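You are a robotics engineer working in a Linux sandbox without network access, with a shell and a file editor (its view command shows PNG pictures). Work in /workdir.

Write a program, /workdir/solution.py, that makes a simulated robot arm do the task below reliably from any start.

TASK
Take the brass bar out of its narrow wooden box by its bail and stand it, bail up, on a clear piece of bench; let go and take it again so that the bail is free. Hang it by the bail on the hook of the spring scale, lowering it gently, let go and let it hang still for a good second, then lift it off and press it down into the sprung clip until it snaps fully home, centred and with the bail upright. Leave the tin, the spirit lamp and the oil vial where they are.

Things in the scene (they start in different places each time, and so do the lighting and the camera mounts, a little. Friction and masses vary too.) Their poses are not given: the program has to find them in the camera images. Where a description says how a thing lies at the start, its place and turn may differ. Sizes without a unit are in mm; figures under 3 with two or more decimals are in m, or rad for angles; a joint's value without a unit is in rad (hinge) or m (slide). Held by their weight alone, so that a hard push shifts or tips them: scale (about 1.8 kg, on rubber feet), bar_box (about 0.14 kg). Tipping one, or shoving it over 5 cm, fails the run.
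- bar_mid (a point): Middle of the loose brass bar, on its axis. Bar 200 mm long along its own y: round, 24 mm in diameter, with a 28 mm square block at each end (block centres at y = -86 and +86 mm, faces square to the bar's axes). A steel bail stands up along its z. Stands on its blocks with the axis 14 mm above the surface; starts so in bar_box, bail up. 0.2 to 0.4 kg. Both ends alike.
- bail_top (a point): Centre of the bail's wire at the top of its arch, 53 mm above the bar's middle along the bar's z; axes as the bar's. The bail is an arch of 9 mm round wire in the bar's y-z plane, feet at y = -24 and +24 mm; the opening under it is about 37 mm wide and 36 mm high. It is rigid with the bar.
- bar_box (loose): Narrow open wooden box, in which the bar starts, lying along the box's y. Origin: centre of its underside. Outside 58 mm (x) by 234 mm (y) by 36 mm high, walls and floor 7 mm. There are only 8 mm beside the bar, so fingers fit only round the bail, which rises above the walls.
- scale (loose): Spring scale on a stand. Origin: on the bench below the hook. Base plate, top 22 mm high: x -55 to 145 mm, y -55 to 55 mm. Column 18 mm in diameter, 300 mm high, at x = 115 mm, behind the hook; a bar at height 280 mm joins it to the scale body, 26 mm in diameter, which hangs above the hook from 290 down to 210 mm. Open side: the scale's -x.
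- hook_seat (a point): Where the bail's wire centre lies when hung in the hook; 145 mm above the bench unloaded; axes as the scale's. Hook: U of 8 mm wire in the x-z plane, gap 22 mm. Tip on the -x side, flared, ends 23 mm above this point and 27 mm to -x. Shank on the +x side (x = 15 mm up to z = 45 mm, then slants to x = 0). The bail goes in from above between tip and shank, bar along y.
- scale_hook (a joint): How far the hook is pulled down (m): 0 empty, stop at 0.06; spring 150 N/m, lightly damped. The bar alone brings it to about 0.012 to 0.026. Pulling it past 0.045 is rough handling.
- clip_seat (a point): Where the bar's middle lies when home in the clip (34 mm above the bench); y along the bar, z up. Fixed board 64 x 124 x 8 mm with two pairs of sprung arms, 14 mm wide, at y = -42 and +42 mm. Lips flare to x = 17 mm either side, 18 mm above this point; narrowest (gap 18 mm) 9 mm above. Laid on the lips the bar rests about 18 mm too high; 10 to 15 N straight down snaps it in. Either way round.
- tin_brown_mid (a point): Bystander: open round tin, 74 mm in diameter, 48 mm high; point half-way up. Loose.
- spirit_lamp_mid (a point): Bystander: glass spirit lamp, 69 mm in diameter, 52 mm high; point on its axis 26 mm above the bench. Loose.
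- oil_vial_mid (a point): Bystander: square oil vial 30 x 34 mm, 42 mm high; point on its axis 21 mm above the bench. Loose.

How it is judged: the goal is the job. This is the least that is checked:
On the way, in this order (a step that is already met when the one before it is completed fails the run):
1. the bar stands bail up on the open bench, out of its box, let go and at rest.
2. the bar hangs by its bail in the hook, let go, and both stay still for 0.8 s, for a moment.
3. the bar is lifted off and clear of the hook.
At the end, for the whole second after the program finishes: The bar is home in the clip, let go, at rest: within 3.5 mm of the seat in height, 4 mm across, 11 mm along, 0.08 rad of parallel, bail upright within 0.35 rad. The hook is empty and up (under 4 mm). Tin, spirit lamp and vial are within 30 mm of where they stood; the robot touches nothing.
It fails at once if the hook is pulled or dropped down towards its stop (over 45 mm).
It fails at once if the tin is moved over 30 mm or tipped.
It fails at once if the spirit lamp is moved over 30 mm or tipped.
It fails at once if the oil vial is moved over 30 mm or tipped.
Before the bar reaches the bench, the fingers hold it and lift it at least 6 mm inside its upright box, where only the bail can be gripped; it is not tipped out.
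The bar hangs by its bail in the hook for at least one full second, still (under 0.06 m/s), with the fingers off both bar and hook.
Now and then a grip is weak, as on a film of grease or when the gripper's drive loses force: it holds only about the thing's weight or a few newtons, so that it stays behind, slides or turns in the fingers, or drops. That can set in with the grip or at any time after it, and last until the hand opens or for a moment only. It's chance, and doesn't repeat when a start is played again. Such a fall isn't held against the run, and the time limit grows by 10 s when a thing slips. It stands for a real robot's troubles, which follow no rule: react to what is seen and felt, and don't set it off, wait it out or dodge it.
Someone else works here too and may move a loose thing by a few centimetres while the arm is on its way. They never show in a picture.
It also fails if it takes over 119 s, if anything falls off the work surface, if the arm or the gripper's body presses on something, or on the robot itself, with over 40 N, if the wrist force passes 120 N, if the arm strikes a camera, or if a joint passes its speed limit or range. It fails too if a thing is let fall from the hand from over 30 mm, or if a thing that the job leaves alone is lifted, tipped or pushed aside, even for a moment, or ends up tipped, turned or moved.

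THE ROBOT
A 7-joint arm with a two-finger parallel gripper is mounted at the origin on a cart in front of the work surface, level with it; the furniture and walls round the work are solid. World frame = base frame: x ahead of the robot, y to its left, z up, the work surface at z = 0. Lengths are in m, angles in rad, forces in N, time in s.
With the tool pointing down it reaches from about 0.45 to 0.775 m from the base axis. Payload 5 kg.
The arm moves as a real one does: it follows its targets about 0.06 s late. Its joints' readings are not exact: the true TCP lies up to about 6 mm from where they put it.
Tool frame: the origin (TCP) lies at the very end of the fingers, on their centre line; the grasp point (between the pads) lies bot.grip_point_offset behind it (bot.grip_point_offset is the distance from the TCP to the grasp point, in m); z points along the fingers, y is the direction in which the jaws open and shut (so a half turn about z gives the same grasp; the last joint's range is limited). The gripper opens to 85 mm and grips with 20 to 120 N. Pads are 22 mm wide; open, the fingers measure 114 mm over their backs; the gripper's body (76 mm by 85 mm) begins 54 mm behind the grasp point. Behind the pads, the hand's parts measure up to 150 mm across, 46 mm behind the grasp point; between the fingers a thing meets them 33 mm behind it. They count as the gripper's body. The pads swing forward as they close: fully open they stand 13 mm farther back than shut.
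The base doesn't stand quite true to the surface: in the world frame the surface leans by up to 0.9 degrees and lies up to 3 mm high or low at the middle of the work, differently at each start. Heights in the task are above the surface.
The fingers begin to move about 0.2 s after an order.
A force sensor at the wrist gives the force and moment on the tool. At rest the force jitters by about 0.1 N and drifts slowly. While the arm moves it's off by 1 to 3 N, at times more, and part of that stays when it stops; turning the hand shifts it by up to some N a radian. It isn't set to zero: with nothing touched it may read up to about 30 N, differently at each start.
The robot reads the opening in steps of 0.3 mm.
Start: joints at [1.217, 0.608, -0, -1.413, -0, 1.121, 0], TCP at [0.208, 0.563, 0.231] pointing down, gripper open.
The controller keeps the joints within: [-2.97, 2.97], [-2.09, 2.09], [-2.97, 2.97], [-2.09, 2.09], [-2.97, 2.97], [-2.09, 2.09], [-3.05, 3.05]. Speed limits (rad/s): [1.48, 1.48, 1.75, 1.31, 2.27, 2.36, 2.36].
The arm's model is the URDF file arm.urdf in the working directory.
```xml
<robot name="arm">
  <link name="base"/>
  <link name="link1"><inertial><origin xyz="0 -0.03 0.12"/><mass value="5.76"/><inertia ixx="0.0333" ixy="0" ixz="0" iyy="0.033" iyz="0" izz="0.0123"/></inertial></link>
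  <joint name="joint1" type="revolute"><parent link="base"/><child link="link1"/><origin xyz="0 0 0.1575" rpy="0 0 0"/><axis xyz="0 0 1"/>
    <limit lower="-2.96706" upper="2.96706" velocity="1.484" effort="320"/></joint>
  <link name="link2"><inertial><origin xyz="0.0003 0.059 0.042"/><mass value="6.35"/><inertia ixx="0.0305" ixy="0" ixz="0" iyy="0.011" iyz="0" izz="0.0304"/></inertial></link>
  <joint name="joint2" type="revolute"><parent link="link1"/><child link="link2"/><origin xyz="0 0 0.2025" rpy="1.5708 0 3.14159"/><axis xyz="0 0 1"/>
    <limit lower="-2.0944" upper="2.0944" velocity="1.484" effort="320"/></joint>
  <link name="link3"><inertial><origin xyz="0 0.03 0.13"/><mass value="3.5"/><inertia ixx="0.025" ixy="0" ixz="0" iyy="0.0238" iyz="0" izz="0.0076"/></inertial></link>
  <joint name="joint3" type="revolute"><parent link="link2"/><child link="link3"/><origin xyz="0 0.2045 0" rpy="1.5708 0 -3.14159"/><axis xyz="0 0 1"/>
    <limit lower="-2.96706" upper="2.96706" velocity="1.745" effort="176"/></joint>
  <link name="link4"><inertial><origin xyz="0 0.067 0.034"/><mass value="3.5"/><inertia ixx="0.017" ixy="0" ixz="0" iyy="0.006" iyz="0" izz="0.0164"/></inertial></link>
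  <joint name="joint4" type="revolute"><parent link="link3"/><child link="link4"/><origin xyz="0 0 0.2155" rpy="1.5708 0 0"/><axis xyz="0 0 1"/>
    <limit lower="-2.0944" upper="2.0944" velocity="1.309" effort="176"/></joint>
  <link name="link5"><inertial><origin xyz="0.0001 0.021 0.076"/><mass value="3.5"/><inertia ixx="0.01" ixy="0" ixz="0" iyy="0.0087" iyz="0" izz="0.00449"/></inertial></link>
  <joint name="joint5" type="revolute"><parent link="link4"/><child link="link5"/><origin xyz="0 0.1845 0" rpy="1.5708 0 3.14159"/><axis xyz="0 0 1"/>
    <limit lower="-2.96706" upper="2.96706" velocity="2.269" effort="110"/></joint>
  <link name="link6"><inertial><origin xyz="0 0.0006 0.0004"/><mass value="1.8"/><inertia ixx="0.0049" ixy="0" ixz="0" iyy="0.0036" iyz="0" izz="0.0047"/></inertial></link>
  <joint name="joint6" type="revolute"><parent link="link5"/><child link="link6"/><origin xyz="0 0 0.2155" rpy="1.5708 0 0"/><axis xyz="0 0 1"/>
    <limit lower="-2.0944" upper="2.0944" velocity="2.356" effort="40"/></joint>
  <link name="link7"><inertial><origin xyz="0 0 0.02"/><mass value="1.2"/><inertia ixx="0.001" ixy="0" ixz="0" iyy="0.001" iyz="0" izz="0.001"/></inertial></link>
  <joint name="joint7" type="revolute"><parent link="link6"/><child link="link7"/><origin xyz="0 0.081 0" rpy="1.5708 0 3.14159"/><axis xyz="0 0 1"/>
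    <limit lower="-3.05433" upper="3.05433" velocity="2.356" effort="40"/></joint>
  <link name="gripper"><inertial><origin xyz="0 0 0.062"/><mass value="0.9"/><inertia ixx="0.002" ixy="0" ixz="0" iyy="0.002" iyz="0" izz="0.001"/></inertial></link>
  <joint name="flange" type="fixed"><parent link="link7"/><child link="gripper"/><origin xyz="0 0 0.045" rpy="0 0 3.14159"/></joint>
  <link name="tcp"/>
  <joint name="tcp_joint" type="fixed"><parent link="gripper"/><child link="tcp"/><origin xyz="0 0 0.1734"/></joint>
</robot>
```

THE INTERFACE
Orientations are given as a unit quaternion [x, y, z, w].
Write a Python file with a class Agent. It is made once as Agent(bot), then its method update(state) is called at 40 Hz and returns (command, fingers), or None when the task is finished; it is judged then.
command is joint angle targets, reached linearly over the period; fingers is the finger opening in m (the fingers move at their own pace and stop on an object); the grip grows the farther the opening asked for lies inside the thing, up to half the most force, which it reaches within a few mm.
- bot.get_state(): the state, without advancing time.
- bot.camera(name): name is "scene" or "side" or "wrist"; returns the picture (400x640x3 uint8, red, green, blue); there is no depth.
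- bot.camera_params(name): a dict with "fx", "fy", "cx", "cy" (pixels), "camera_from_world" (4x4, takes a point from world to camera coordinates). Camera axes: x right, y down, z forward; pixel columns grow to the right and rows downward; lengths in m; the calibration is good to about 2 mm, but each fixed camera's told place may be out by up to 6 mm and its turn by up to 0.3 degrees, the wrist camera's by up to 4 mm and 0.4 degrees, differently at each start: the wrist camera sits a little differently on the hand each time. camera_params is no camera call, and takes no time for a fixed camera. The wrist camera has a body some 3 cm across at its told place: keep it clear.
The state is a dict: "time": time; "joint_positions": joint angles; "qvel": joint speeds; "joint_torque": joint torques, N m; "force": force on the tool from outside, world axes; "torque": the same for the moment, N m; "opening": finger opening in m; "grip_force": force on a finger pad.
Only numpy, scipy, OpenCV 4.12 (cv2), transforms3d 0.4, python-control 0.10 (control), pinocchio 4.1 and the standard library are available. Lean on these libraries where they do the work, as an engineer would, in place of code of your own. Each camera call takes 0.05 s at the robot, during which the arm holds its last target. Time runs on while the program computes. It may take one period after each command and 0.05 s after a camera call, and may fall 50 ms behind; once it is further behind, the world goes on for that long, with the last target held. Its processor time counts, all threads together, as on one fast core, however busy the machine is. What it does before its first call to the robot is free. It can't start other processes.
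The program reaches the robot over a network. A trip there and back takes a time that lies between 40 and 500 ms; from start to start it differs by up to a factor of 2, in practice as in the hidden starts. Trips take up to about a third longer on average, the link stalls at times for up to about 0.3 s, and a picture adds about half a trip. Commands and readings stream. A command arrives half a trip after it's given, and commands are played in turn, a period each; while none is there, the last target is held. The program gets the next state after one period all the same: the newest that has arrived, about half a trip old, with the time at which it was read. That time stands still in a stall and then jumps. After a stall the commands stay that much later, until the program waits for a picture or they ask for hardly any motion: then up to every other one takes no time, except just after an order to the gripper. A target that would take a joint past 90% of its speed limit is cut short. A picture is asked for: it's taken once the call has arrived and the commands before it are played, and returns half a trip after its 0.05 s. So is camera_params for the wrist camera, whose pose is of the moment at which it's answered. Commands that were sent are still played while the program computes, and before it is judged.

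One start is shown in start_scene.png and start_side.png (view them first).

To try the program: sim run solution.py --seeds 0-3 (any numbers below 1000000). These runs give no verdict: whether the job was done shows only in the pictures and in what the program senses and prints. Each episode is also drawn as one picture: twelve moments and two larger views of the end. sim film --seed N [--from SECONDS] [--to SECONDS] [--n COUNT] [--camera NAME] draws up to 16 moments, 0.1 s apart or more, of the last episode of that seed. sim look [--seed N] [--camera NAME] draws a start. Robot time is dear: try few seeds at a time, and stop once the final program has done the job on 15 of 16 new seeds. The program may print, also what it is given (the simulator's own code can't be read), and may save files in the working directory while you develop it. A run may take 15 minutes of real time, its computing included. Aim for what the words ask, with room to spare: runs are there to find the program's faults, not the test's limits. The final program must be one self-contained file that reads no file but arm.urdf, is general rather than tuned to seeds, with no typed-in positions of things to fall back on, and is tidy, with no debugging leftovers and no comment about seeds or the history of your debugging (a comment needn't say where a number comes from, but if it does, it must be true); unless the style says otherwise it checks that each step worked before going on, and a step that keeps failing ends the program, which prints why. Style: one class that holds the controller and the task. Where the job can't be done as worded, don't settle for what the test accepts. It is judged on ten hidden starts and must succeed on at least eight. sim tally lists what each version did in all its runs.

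View /workdir/start_scene.png

View /workdir/start_side.png

```bash
cd /workdir; ls -la; sim --help; sim run --help; sim look --help; sim film --help; nproc; python -V
```

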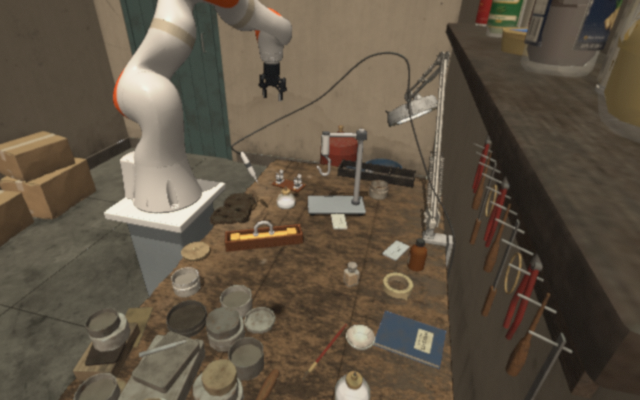

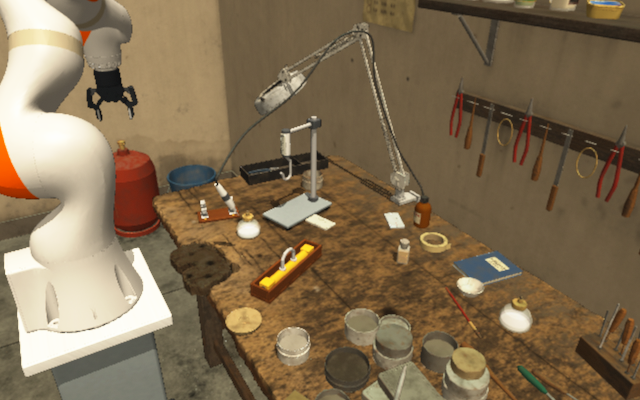

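```text
total 680
drwxr-xr-x  3 agent agent   4096 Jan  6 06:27 .
drwxr-xr-x 23 root  root    4096 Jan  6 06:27 ..
-rw-r--r--  1 agent agent   3293 Jan  1  1970 arm.urdf
drwxr-xr-x  2 agent agent   4096 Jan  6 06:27 pics
-rw-r--r--  1 agent agent 324065 Jan  1  1970 start_scene.png
-rw-r--r--  1 agent agent 349351 Jan  1  1970 start_side.png
usage: sim [-h] {run,look,film,tally} ...

positional arguments:
  {run,look,film,tally}

options:
  -h, --help            show this help message and exit
usage: sim run [-h] [--seeds SEEDS] [--film] program

positional arguments:
  program

options:
  -h, --help     show this help message and exit
  --seeds SEEDS
  --film
usage: sim look [-h] [--seed SEED] [--camera CAMERA]

options:
  -h, --help       show this help message and exit
  --seed SEED
  --camera CAMERA
usage: sim film [-h] [--seed SEED] [--from START] [--to STOP] [--n N]
                [--camera CAMERA]

options:
  -h, --help       show this help message and exit
  --seed SEED
  --from START
  --to STOP
  --n N
  --camera CAMERA
4
Python 3.13.15
```

```bash
cd /workdir; for s in 0 1 2 3; do for c in scene side wrist; do sim look --seed $s --camera $c; done; done; ls pics; sim tally
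```

```text
picture: /workdir/pics/look_1.png
picture: /workdir/pics/look_2.png
picture: /workdir/pics/look_3.png
picture: /workdir/pics/look_4.png
picture: /workdir/pics/look_5.png
picture: /workdir/pics/look_6.png
picture: /workdir/pics/look_7.png
picture: /workdir/pics/look_8.png
picture: /workdir/pics/look_9.png
picture: /workdir/pics/look_10.png
picture: /workdir/pics/look_11.png
picture: /workdir/pics/look_12.png
look_1.png
look_10.png
look_11.png
look_12.png
look_2.png
look_3.png
look_4.png
look_5.png
look_6.png
look_7.png
look_8.png
look_9.png
no runs yet
```

```bash
cd /workdir; python -c "
import cv2,numpy as np
I=[cv2.imread(f'pics/look_{i}.png') for i in range(1,13)]
print(I[0].shape)
cv2.imwrite('/tmp/a.png',np.vstack([np.hstack(I[3*i:3*i+3]) for i in range(4)]))"
```

View /tmp/a.png

```text
(400, 640, 3)
```

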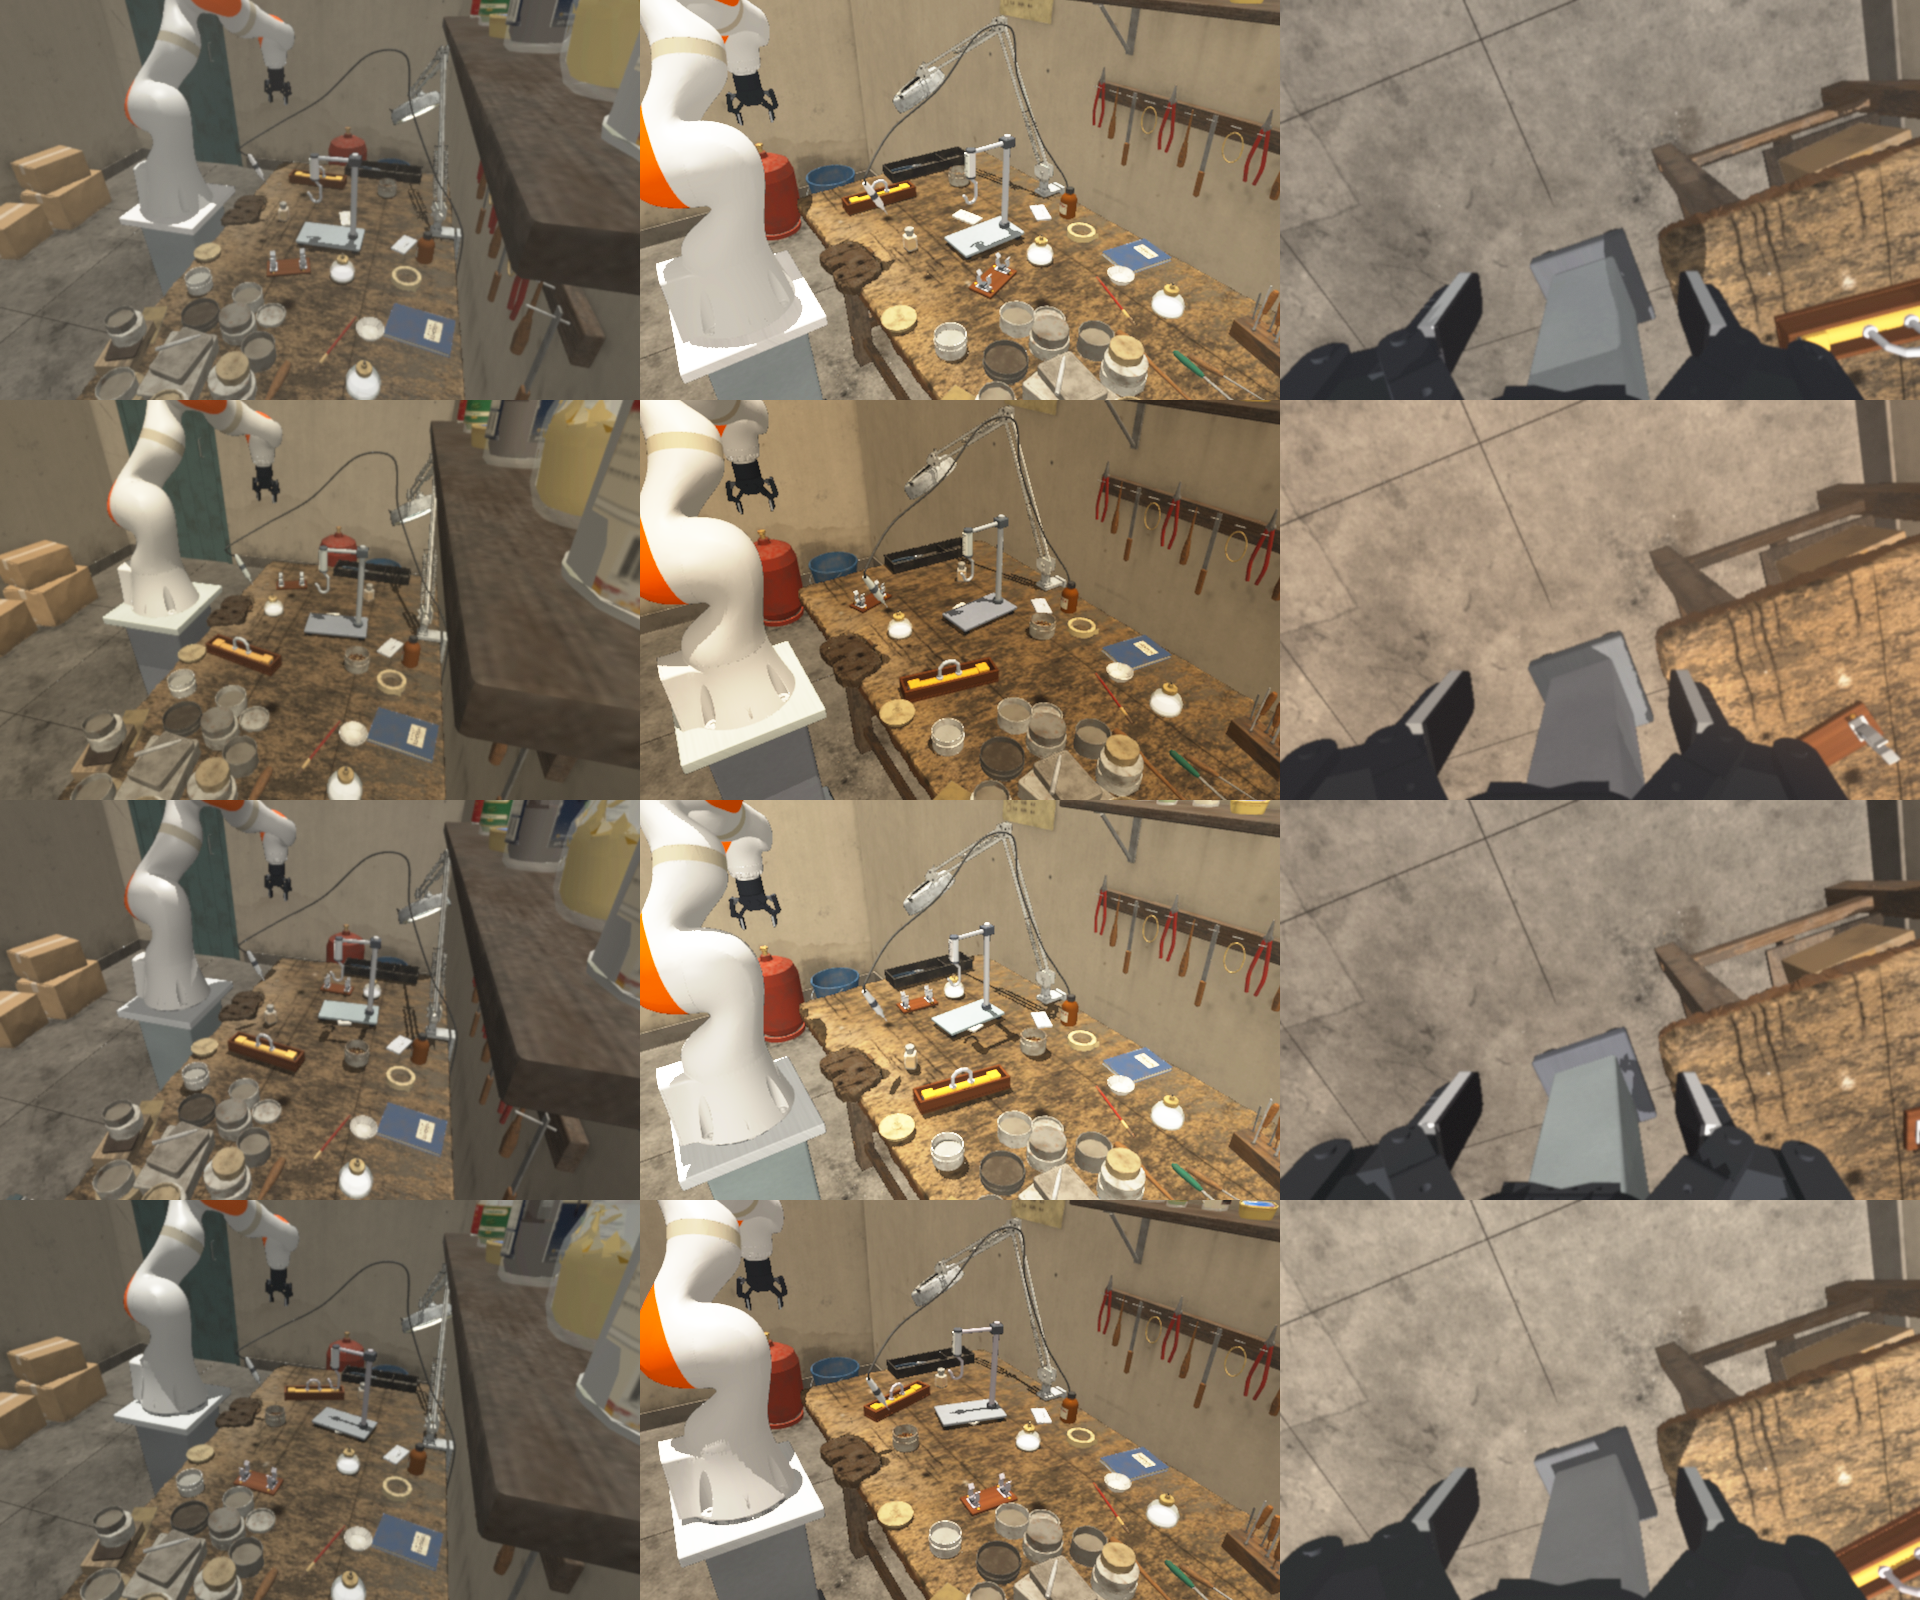

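```bash
cd /workdir; mkdir -p dev data; cat > dev/grab.py <<'E'
import numpy as np, pickle, time, os
class Agent:
    def __init__(s,bot):
        s.bot=bot
        d={}
        st=bot.get_state(); print(st, bot.grip_point_offset, [a for a in dir(bot) if not a.startswith('_')])
        for c in ('scene','side','wrist'):
            d[c]=(bot.camera(c),bot.camera_params(c)); print(c,d[c][1],bot.get_state()['time'])
        d['st']=st
        n=len(os.listdir('data'))
        pickle.dump(d,open(f'data/g{n}_{int(time.time()*1000)%100000}.pkl','wb'))
    def update(s,st): return None
E
time sim run dev/grab.py --seeds 0-1; ls data
```

```text
seed 0: ran (2.63 s)
  peaks (forces smoothed over 0.04 s; joint_speed as a share of its limit): {'wrist_N': 0.04, 'joint_speed': 0.0}
  printed:
    {'time': 0.0, 'joint_positions': array([ 1.21698882e+00,  6.07794031e-01,  2.13037216e-05, -1.41319543e+00,
            2.15106826e-08,  1.12057288e+00,  2.09831483e-05]), 'qvel': array([-1.24552342e-03, -7.11498734e-04, -9.94270083e-04, -4.52484909e-04,
            4.33549129e-04,  1.60442172e-03,  5.96002426e-05]), 'joint_torque': array([-2.09601792e-01, -5.84280174e+01, -5.96387302e-01,  2.37441057e+01,
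           -6.64532040e-01,  4.42466781e-02,  9.93087689e-03]), 'force': array([  4.85141373,   9.42525928, -15.79374157]), 'torque': array([ 0.23611785, -0.2886854 , -0.10112774]), 'grip_force': 0.0, 'opening': 0.085424} 0.0187 ['MotionError', 'camera', 'camera_params', 'get_state', 'grip_point_offset']
    scene {'fx': 360.9895968719693, 'fy': 360.9895968719693, 'cx': 319.7265531170441, 'cy': 199.80639221841227, 'camera_from_world': array([[ 0.96668704,  0.25487459, -0.02356089, -0.53823603],
           [ 0.10443477, -0.47678185, -0.87279577,  0.0159073 ],
           [-0.23368686,  0.84125978, -0.4875166 ,  1.39662669],
           [ 0.        ,  0.        ,  0.        ,  1.        ]])} 0.275
    side {'fx': 475.98226704545027, 'fy': 475.98226704545027, 'cx': 319.9912241951231, 'cy': 200.0032917853498, 'camera_from_world': array([[ 0.83640083, -0.54750265, -0.02597124, -0.51472082],
           [-0.28148788, -0.38839689, -0.87744654,  0.24181804],
           [ 0.47031715,  0.7412076 , -0.47897084,  1.13071136],
           [ 0.        ,  0.        ,  0.        ,  1.        ]])} 0.6417
    wrist {'fx': 339.4736817282682, 'fy': 339.4736817282682, 'cx': 322.27630211884417, 'cy': 200.94118494295145, 'camera_from_world': array([[ 9.37962513e-01, -3.46736585e-01, -2.53302087e-04,
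            -1.12528763e-02],
           [-3.29251620e-01, -8.90892245e-01,  3.12896755e-01,
             5.29715651e-01],
           [-1.08718417e-01, -2.93402027e-01, -9.49787111e-01,
             5.69169714e-01],
           [ 0.00000000e+00,  0.00000000e+00,  0.00000000e+00,
             1.00000000e+00]])} 1.225
seed 1: ran (2.68 s)
  peaks (forces smoothed over 0.04 s; joint_speed as a share of its limit): {'wrist_N': 0.04, 'joint_speed': 0.0}
  printed:
    {'time': 0.0, 'joint_positions': array([ 1.21700235e+00,  6.07806324e-01,  2.54848000e-06, -1.41320887e+00,
            3.76667060e-06,  1.12060831e+00, -5.74830940e-06]), 'qvel': array([-8.30844893e-04,  3.94085039e-05,  1.22784175e-03,  1.11760757e-03,
            6.45982579e-04,  7.27543771e-04,  5.72423911e-04]), 'joint_torque': array([-6.85455997e-01, -5.79658786e+01, -8.09422768e-01,  2.39414477e+01,
           -6.79429943e-01,  1.25962687e-02,  9.82252582e-03]), 'force': array([ 1.43143732, -8.91347569, -4.07068994]), 'torque': array([-0.0982195 ,  0.02739324, -0.10633171]), 'grip_force': 0.0, 'opening': 0.085424} 0.0187 ['MotionError', 'camera', 'camera_params', 'get_state', 'grip_point_offset']
    scene {'fx': 360.9895968719693, 'fy': 360.9895968719693, 'cx': 319.7265531170441, 'cy': 199.80639221841227, 'camera_from_world': array([[ 0.96914517,  0.24618867, -0.01219782, -0.58681469],
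           [ 0.11335854, -0.48909626, -0.86483218,  0.00432407],
           [-0.21887779,  0.8367652 , -0.50191286,  1.37680232],
           [ 0.        ,  0.        ,  0.        ,  1.        ]])} 0.275
    side {'fx': 475.98226704545027, 'fy': 475.98226704545027, 'cx': 319.9912241951231, 'cy': 200.0032917853498, 'camera_from_world': array([[ 0.8428016 , -0.53787942, -0.01926659, -0.52527665],
           [-0.29406143, -0.43019196, -0.85350029,  0.22514425],
           [ 0.45079191,  0.72499697, -0.52073606,  1.14270702],
           [ 0.        ,  0.        ,  0.        ,  1.        ]])} 0.65
    wrist {'fx': 339.4736817282682, 'fy': 339.4736817282682, 'cx': 322.27630211884417, 'cy': 200.94118494295145, 'camera_from_world': array([[ 9.37962494e-01, -3.46736636e-01, -2.53271922e-04,
            -1.12566795e-02],
           [-3.29251676e-01, -8.90892217e-01,  3.12896774e-01,
             5.29715398e-01],
           [-1.08718413e-01, -2.93402048e-01, -9.49787105e-01,
             5.69169042e-01],
           [ 0.00000000e+00,  0.00000000e+00,  0.00000000e+00,
             1.00000000e+00]])} 1.2667
2 run
g0_97906.pkl
g1_97959.pkl

real	0m3.447s
user	0m0.028s
sys	0m0.000s
```

```bash
cd /workdir; cat > dev/common.py <<'E'
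import numpy as np, pickle, cv2, glob, pinocchio as pin
np.set_printoptions(precision=4,suppress=True,linewidth=160)
M=pin.buildModelFromUrdf('/workdir/arm.urdf');D=M.createData();F=M.getFrameId('tcp')
def fk(q):
    pin.framesForwardKinematics(M,D,np.array(q,float));return D.oMf[F].homogeneous.copy()
def K(p): return np.array([[p['fx'],0,p['cx']],[0,p['fy'],p['cy']],[0,0,1]])
def proj(p,X):
    T=p['camera_from_world'];Y=np.atleast_2d(X)@T[:3,:3].T+T[:3,3];Y=Y@K(p).T;return Y[:,:2]/Y[:,2:]
def ray(p,uv):
    T=np.linalg.inv(p['camera_from_world']);d=T[:3,:3]@np.linalg.solve(K(p),[uv[0],uv[1],1]);return T[:3,3],d/np.linalg.norm(d)
def tri(*a):
    A=0;b=0
    for p,uv in a:
        o,d=ray(p,uv);P=np.eye(3)-np.outer(d,d);A=A+P;b=b+P@o
    return np.linalg.solve(A,b)
def top(im,p,z=0,res=.001,x=(0.25,1.05),y=(-.6,.6)):
    xs=np.arange(x[1],x[0],-res);ys=np.arange(y[1],y[0],-res)
    X,Y=np.meshgrid(xs,ys,indexing='ij')
    uv=proj(p,np.c_[X.ravel(),Y.ravel(),np.full(X.size,z)]).reshape(*X.shape,2).astype('f4')
    return cv2.remap(im,uv[...,0],uv[...,1],cv2.INTER_LINEAR)
def save(n,im): cv2.imwrite(n,im[...,::-1])
E
cat > /tmp/t.py <<'E'
import sys;sys.path.insert(0,'dev')
from common import *
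o=[]
for f in sorted(glob.glob('data/g*')):
    d=pickle.load(open(f,'rb'))
    T=fk(d['st']['joint_positions']);print(T)
    print(np.linalg.inv(T)@np.linalg.inv(d['wrist'][1]['camera_from_world']))
    for c in('scene','side'):print(np.linalg.inv(d[c][1]['camera_from_world'])[:3,3])
    o.append(np.hstack([top(*d[c],res=.0013) for c in('scene','side')]))
    if len(o)==1:
        save('/tmp/b.png',np.vstack([cv2.resize(d[c][0][20:340,150:500],None,fx=3,fy=3,interpolation=cv2.INTER_CUBIC) for c in('scene','side')]))
save('/tmp/a.png',np.vstack(o))
E
python /tmp/t.py
```

View /tmp/a.png

View /tmp/b.png

```text
[[ 0.3465  0.9381 -0.      0.2079]
 [ 0.9381 -0.3465  0.      0.5628]
 [ 0.     -0.     -1.      0.2313]
 [ 0.      0.      0.      1.    ]]
[[-0.0003 -0.9498 -0.3129  0.0812]
 [ 1.     -0.0002 -0.0003  0.0115]
 [ 0.0002 -0.3129  0.9498 -0.1435]
 [ 0.      0.      0.      1.    ]]
[ 0.845  -1.0302  0.6821]
[-0.0332 -1.026   0.7404]
[[ 0.3465  0.9381 -0.      0.2079]
 [ 0.9381 -0.3465 -0.      0.5628]
 [-0.     -0.     -1.      0.2313]
 [ 0.      0.      0.      1.    ]]
[[-0.0003 -0.9498 -0.3129  0.0812]
 [ 1.     -0.0002 -0.0003  0.0116]
 [ 0.0002 -0.3129  0.9498 -0.1435]
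 [ 0.      0.      0.      1.    ]]
[ 0.8696 -1.0055  0.6876]
[-0.0062 -1.0141  0.7771]
```

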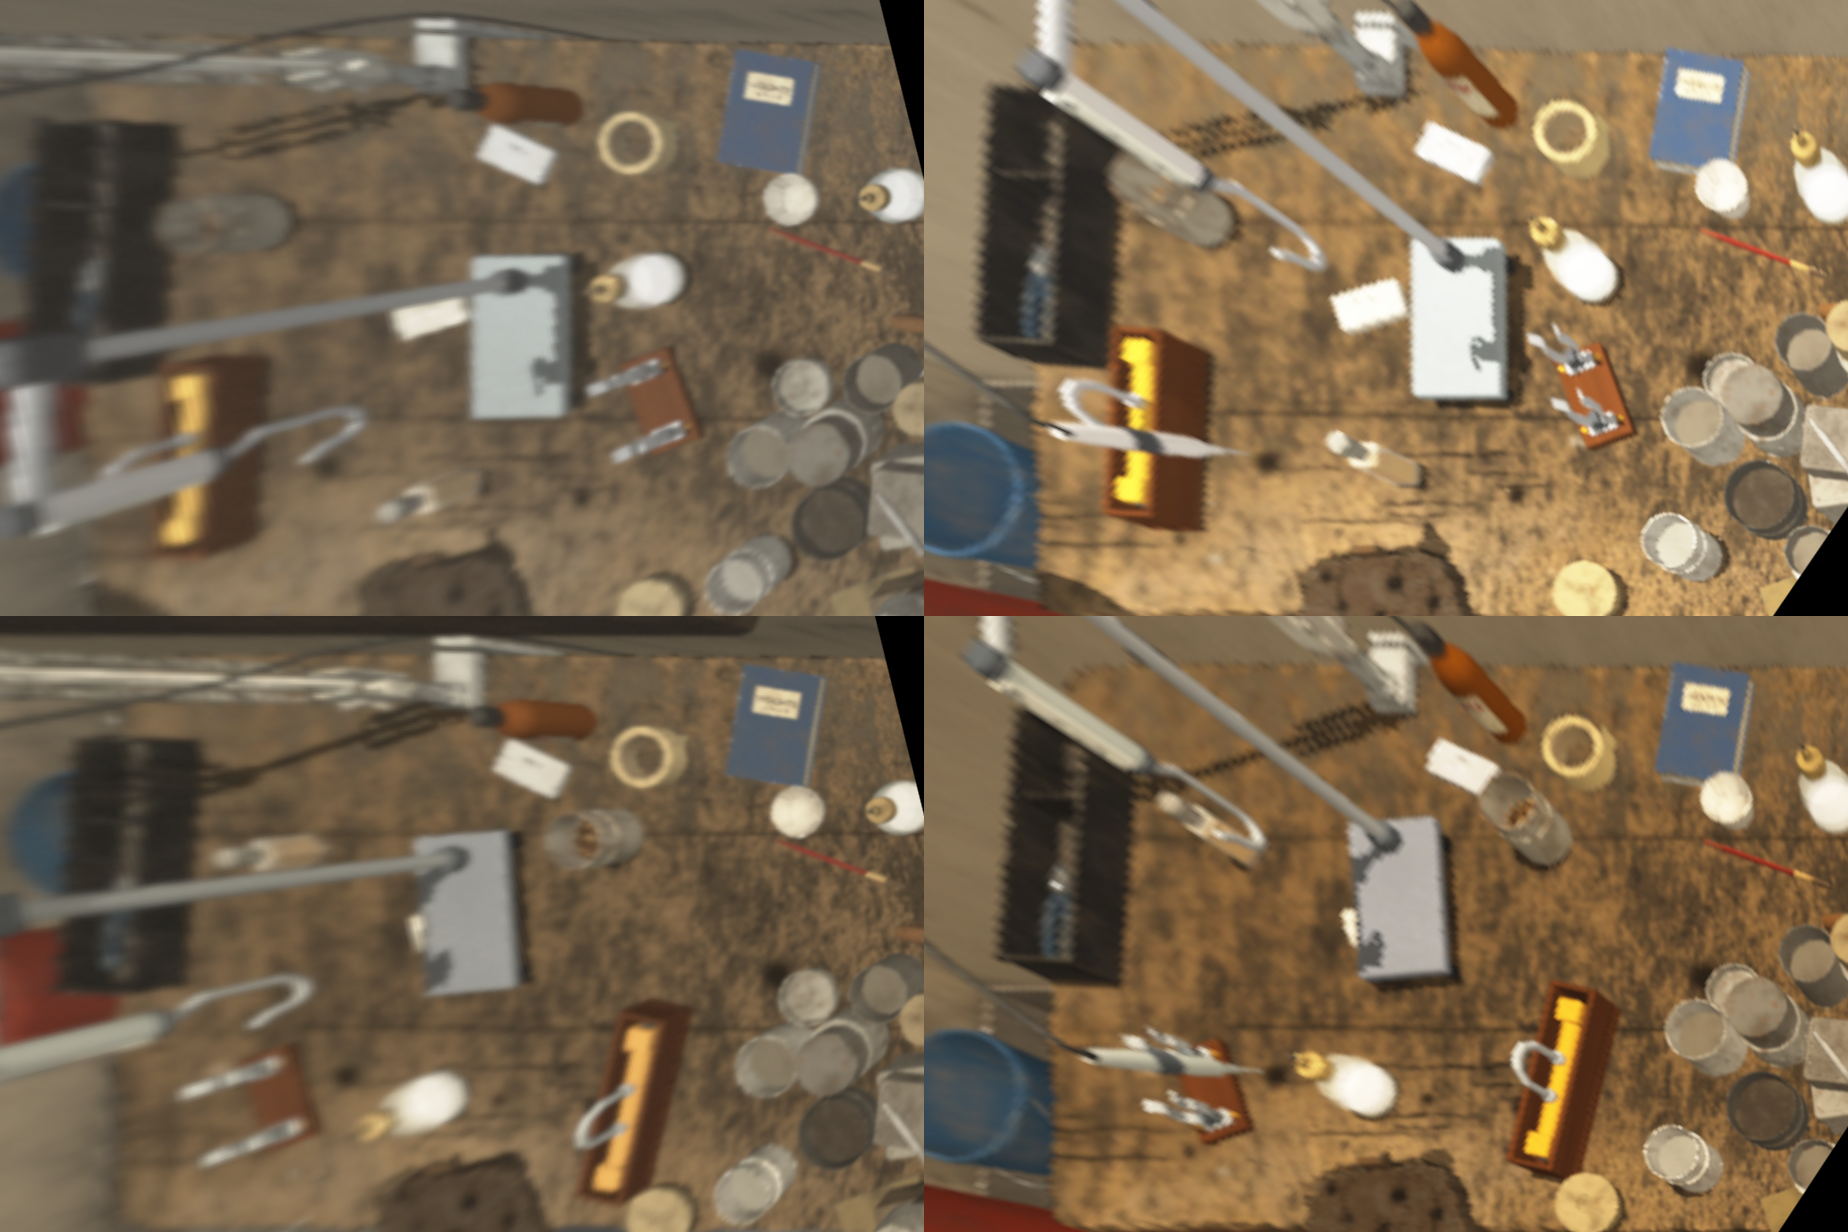

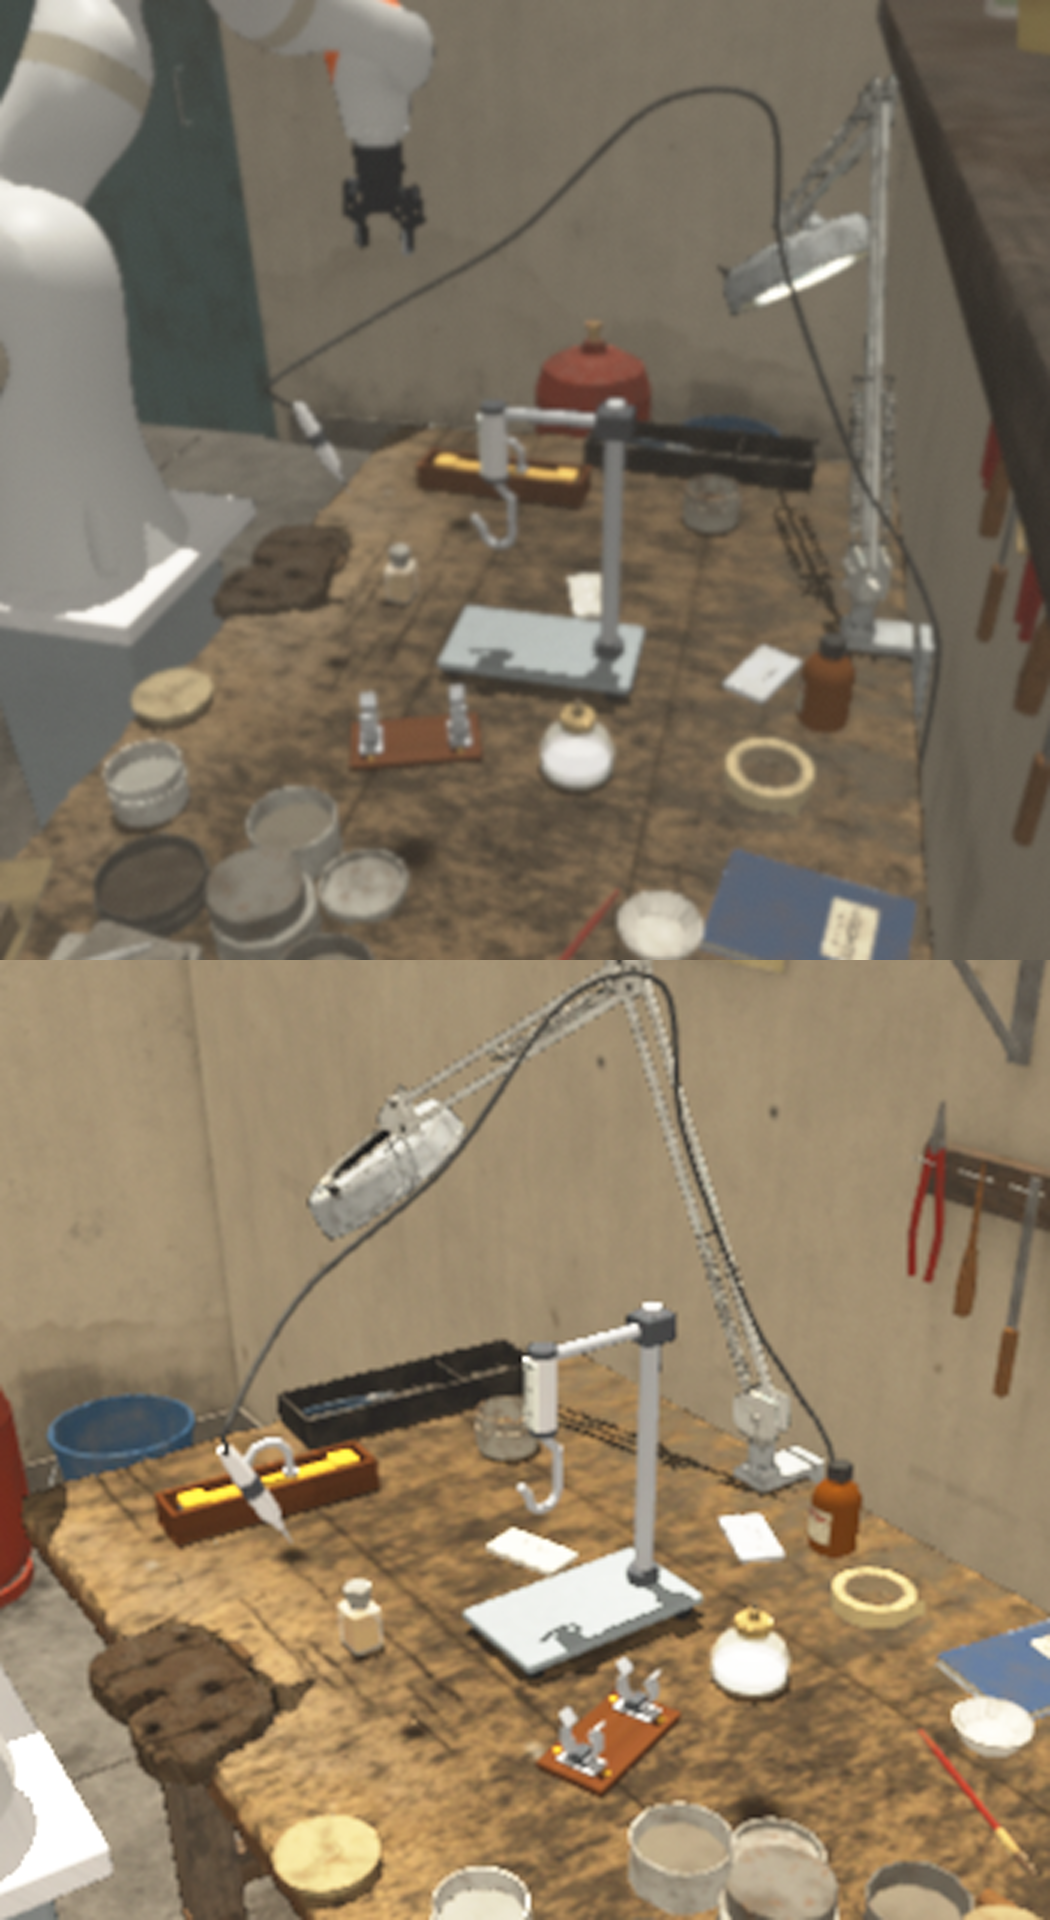

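```bash
cd /workdir; cat > /tmp/t.py <<'E'
import sys;sys.path.insert(0,'dev')
from common import *
d=pickle.load(open(sorted(glob.glob('data/g*'))[0],'rb'))
a=d['scene'][1];b=d['side'][1]
def t(n,u,v):
    u=np.array(u)/3+(150,20)-1/3;v=(np.array(v)-(0,960))/3+(150,20)-1/3
    X=tri((a,u),(b,v));print(n,X,proj(a,X)-u,proj(b,X)-v)
t('tip',(340,478),(288,1537));t('hp top',(298,403),(226,1448));t('lamp',(728,295),(318,1215));t('lamp2',(860,228),(455,1115));t('elbow',(880,92),(630,985));t('hook',(500,545),(540,1508));t('coltop',(617,402),(652,1307))
t('vial',(400,550),(357,1587));t('lampcap',(578,712),(753,1617))
# cable
ca=[(272,385),(400,310),(520,235),(600,155),(660,103),(720,90),(772,115),(778,200),(800,320),(850,460)]
cb=np.array([(226,1440),(245,1390),(280,1325),(320,1275),(380,1230),(440,1175),(490,1100),(540,1030),(590,985),(630,972),(665,990),(677,1060),(690,1140),(720,1250),(770,1370),(830,1450)],float)
cb=np.vstack([np.linspace(cb[i],cb[i+1],30) for i in range(len(cb)-1)])
for u in ca:
    u=np.array(u)/3+(150,20);r=[]
    for v in cb:
        v=(v-(0,960))/3+(150,20);X=tri((a,u),(b,v));r.append((np.linalg.norm(proj(a,X)-u),X))
    e=np.array([x[0] for x in r]);print([r[i][1] for i in range(1,len(e)-1) if e[i]<e[i-1] and e[i]<=e[i+1] and e[i]<2])
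E
python /tmp/t.py
```

```text
tip [ 0.3701 -0.0323  0.1482] [[-0.5752  3.1077]] [[-0.9322 -4.0632]]
hp top [ 0.3291 -0.0263  0.2371] [[-0.2596  1.8015]] [[-0.5186 -2.4023]]
lamp [0.7394 0.6425 0.1851] [[-0.1668  0.9882]] [[-0.1689 -1.1636]]
lamp2 [0.9179 0.5814 0.3035] [[-0.4513  2.1611]] [[-0.1905 -2.3488]]
elbow [0.9009 0.1904 0.5192] [[-1.4234  6.1687]] [[ 0.1676 -6.0758]]
hook [ 0.5774 -0.1092  0.1366] [[-0.2606  1.43  ]] [[-0.4192 -1.6306]]
coltop [ 0.6942 -0.1137  0.301 ] [[-0.4038  2.4184]] [[-0.4116 -2.5693]]
vial [ 0.4335 -0.0257  0.0656] [[-0.2889  1.507 ]] [[-0.4981 -1.8921]]
lampcap [ 0.6909 -0.2653  0.0625] [[-0.3278  1.6517]] [[-0.5866 -1.6705]]
[array([ 0.3273, -0.0701,  0.2797]), array([ 0.5184, -0.4245,  0.4282])]
[array([0.4442, 0.0098, 0.3413]), array([ 0.5737, -0.326 ,  0.4519])]
[array([0.5773, 0.0027, 0.4257]), array([ 0.6363, -0.2246,  0.4828])]
[array([0.655 , 0.0037, 0.5024]), array([ 0.6829, -0.1483,  0.5281])]
[array([ 0.7094, -0.0049,  0.5461]), array([ 0.7133, -0.0325,  0.5523]), array([ 0.7171, -0.0611,  0.556 ])]
[]
[array([0.8026, 0.1231, 0.5205]), array([0.8034, 0.1044, 0.5246]), array([0.8055, 0.0455, 0.5329])]
[array([0.8119, 0.2863, 0.4069]), array([0.8189, 0.0108, 0.465 ])]
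[array([0.8525, 0.6864, 0.1332]), array([0.8529, 0.641 , 0.1554]), array([0.8499, 0.0101, 0.3543])]
[array([ 1.0278,  1.7497, -0.5707]), array([0.9135, 0.0123, 0.2121])]
```

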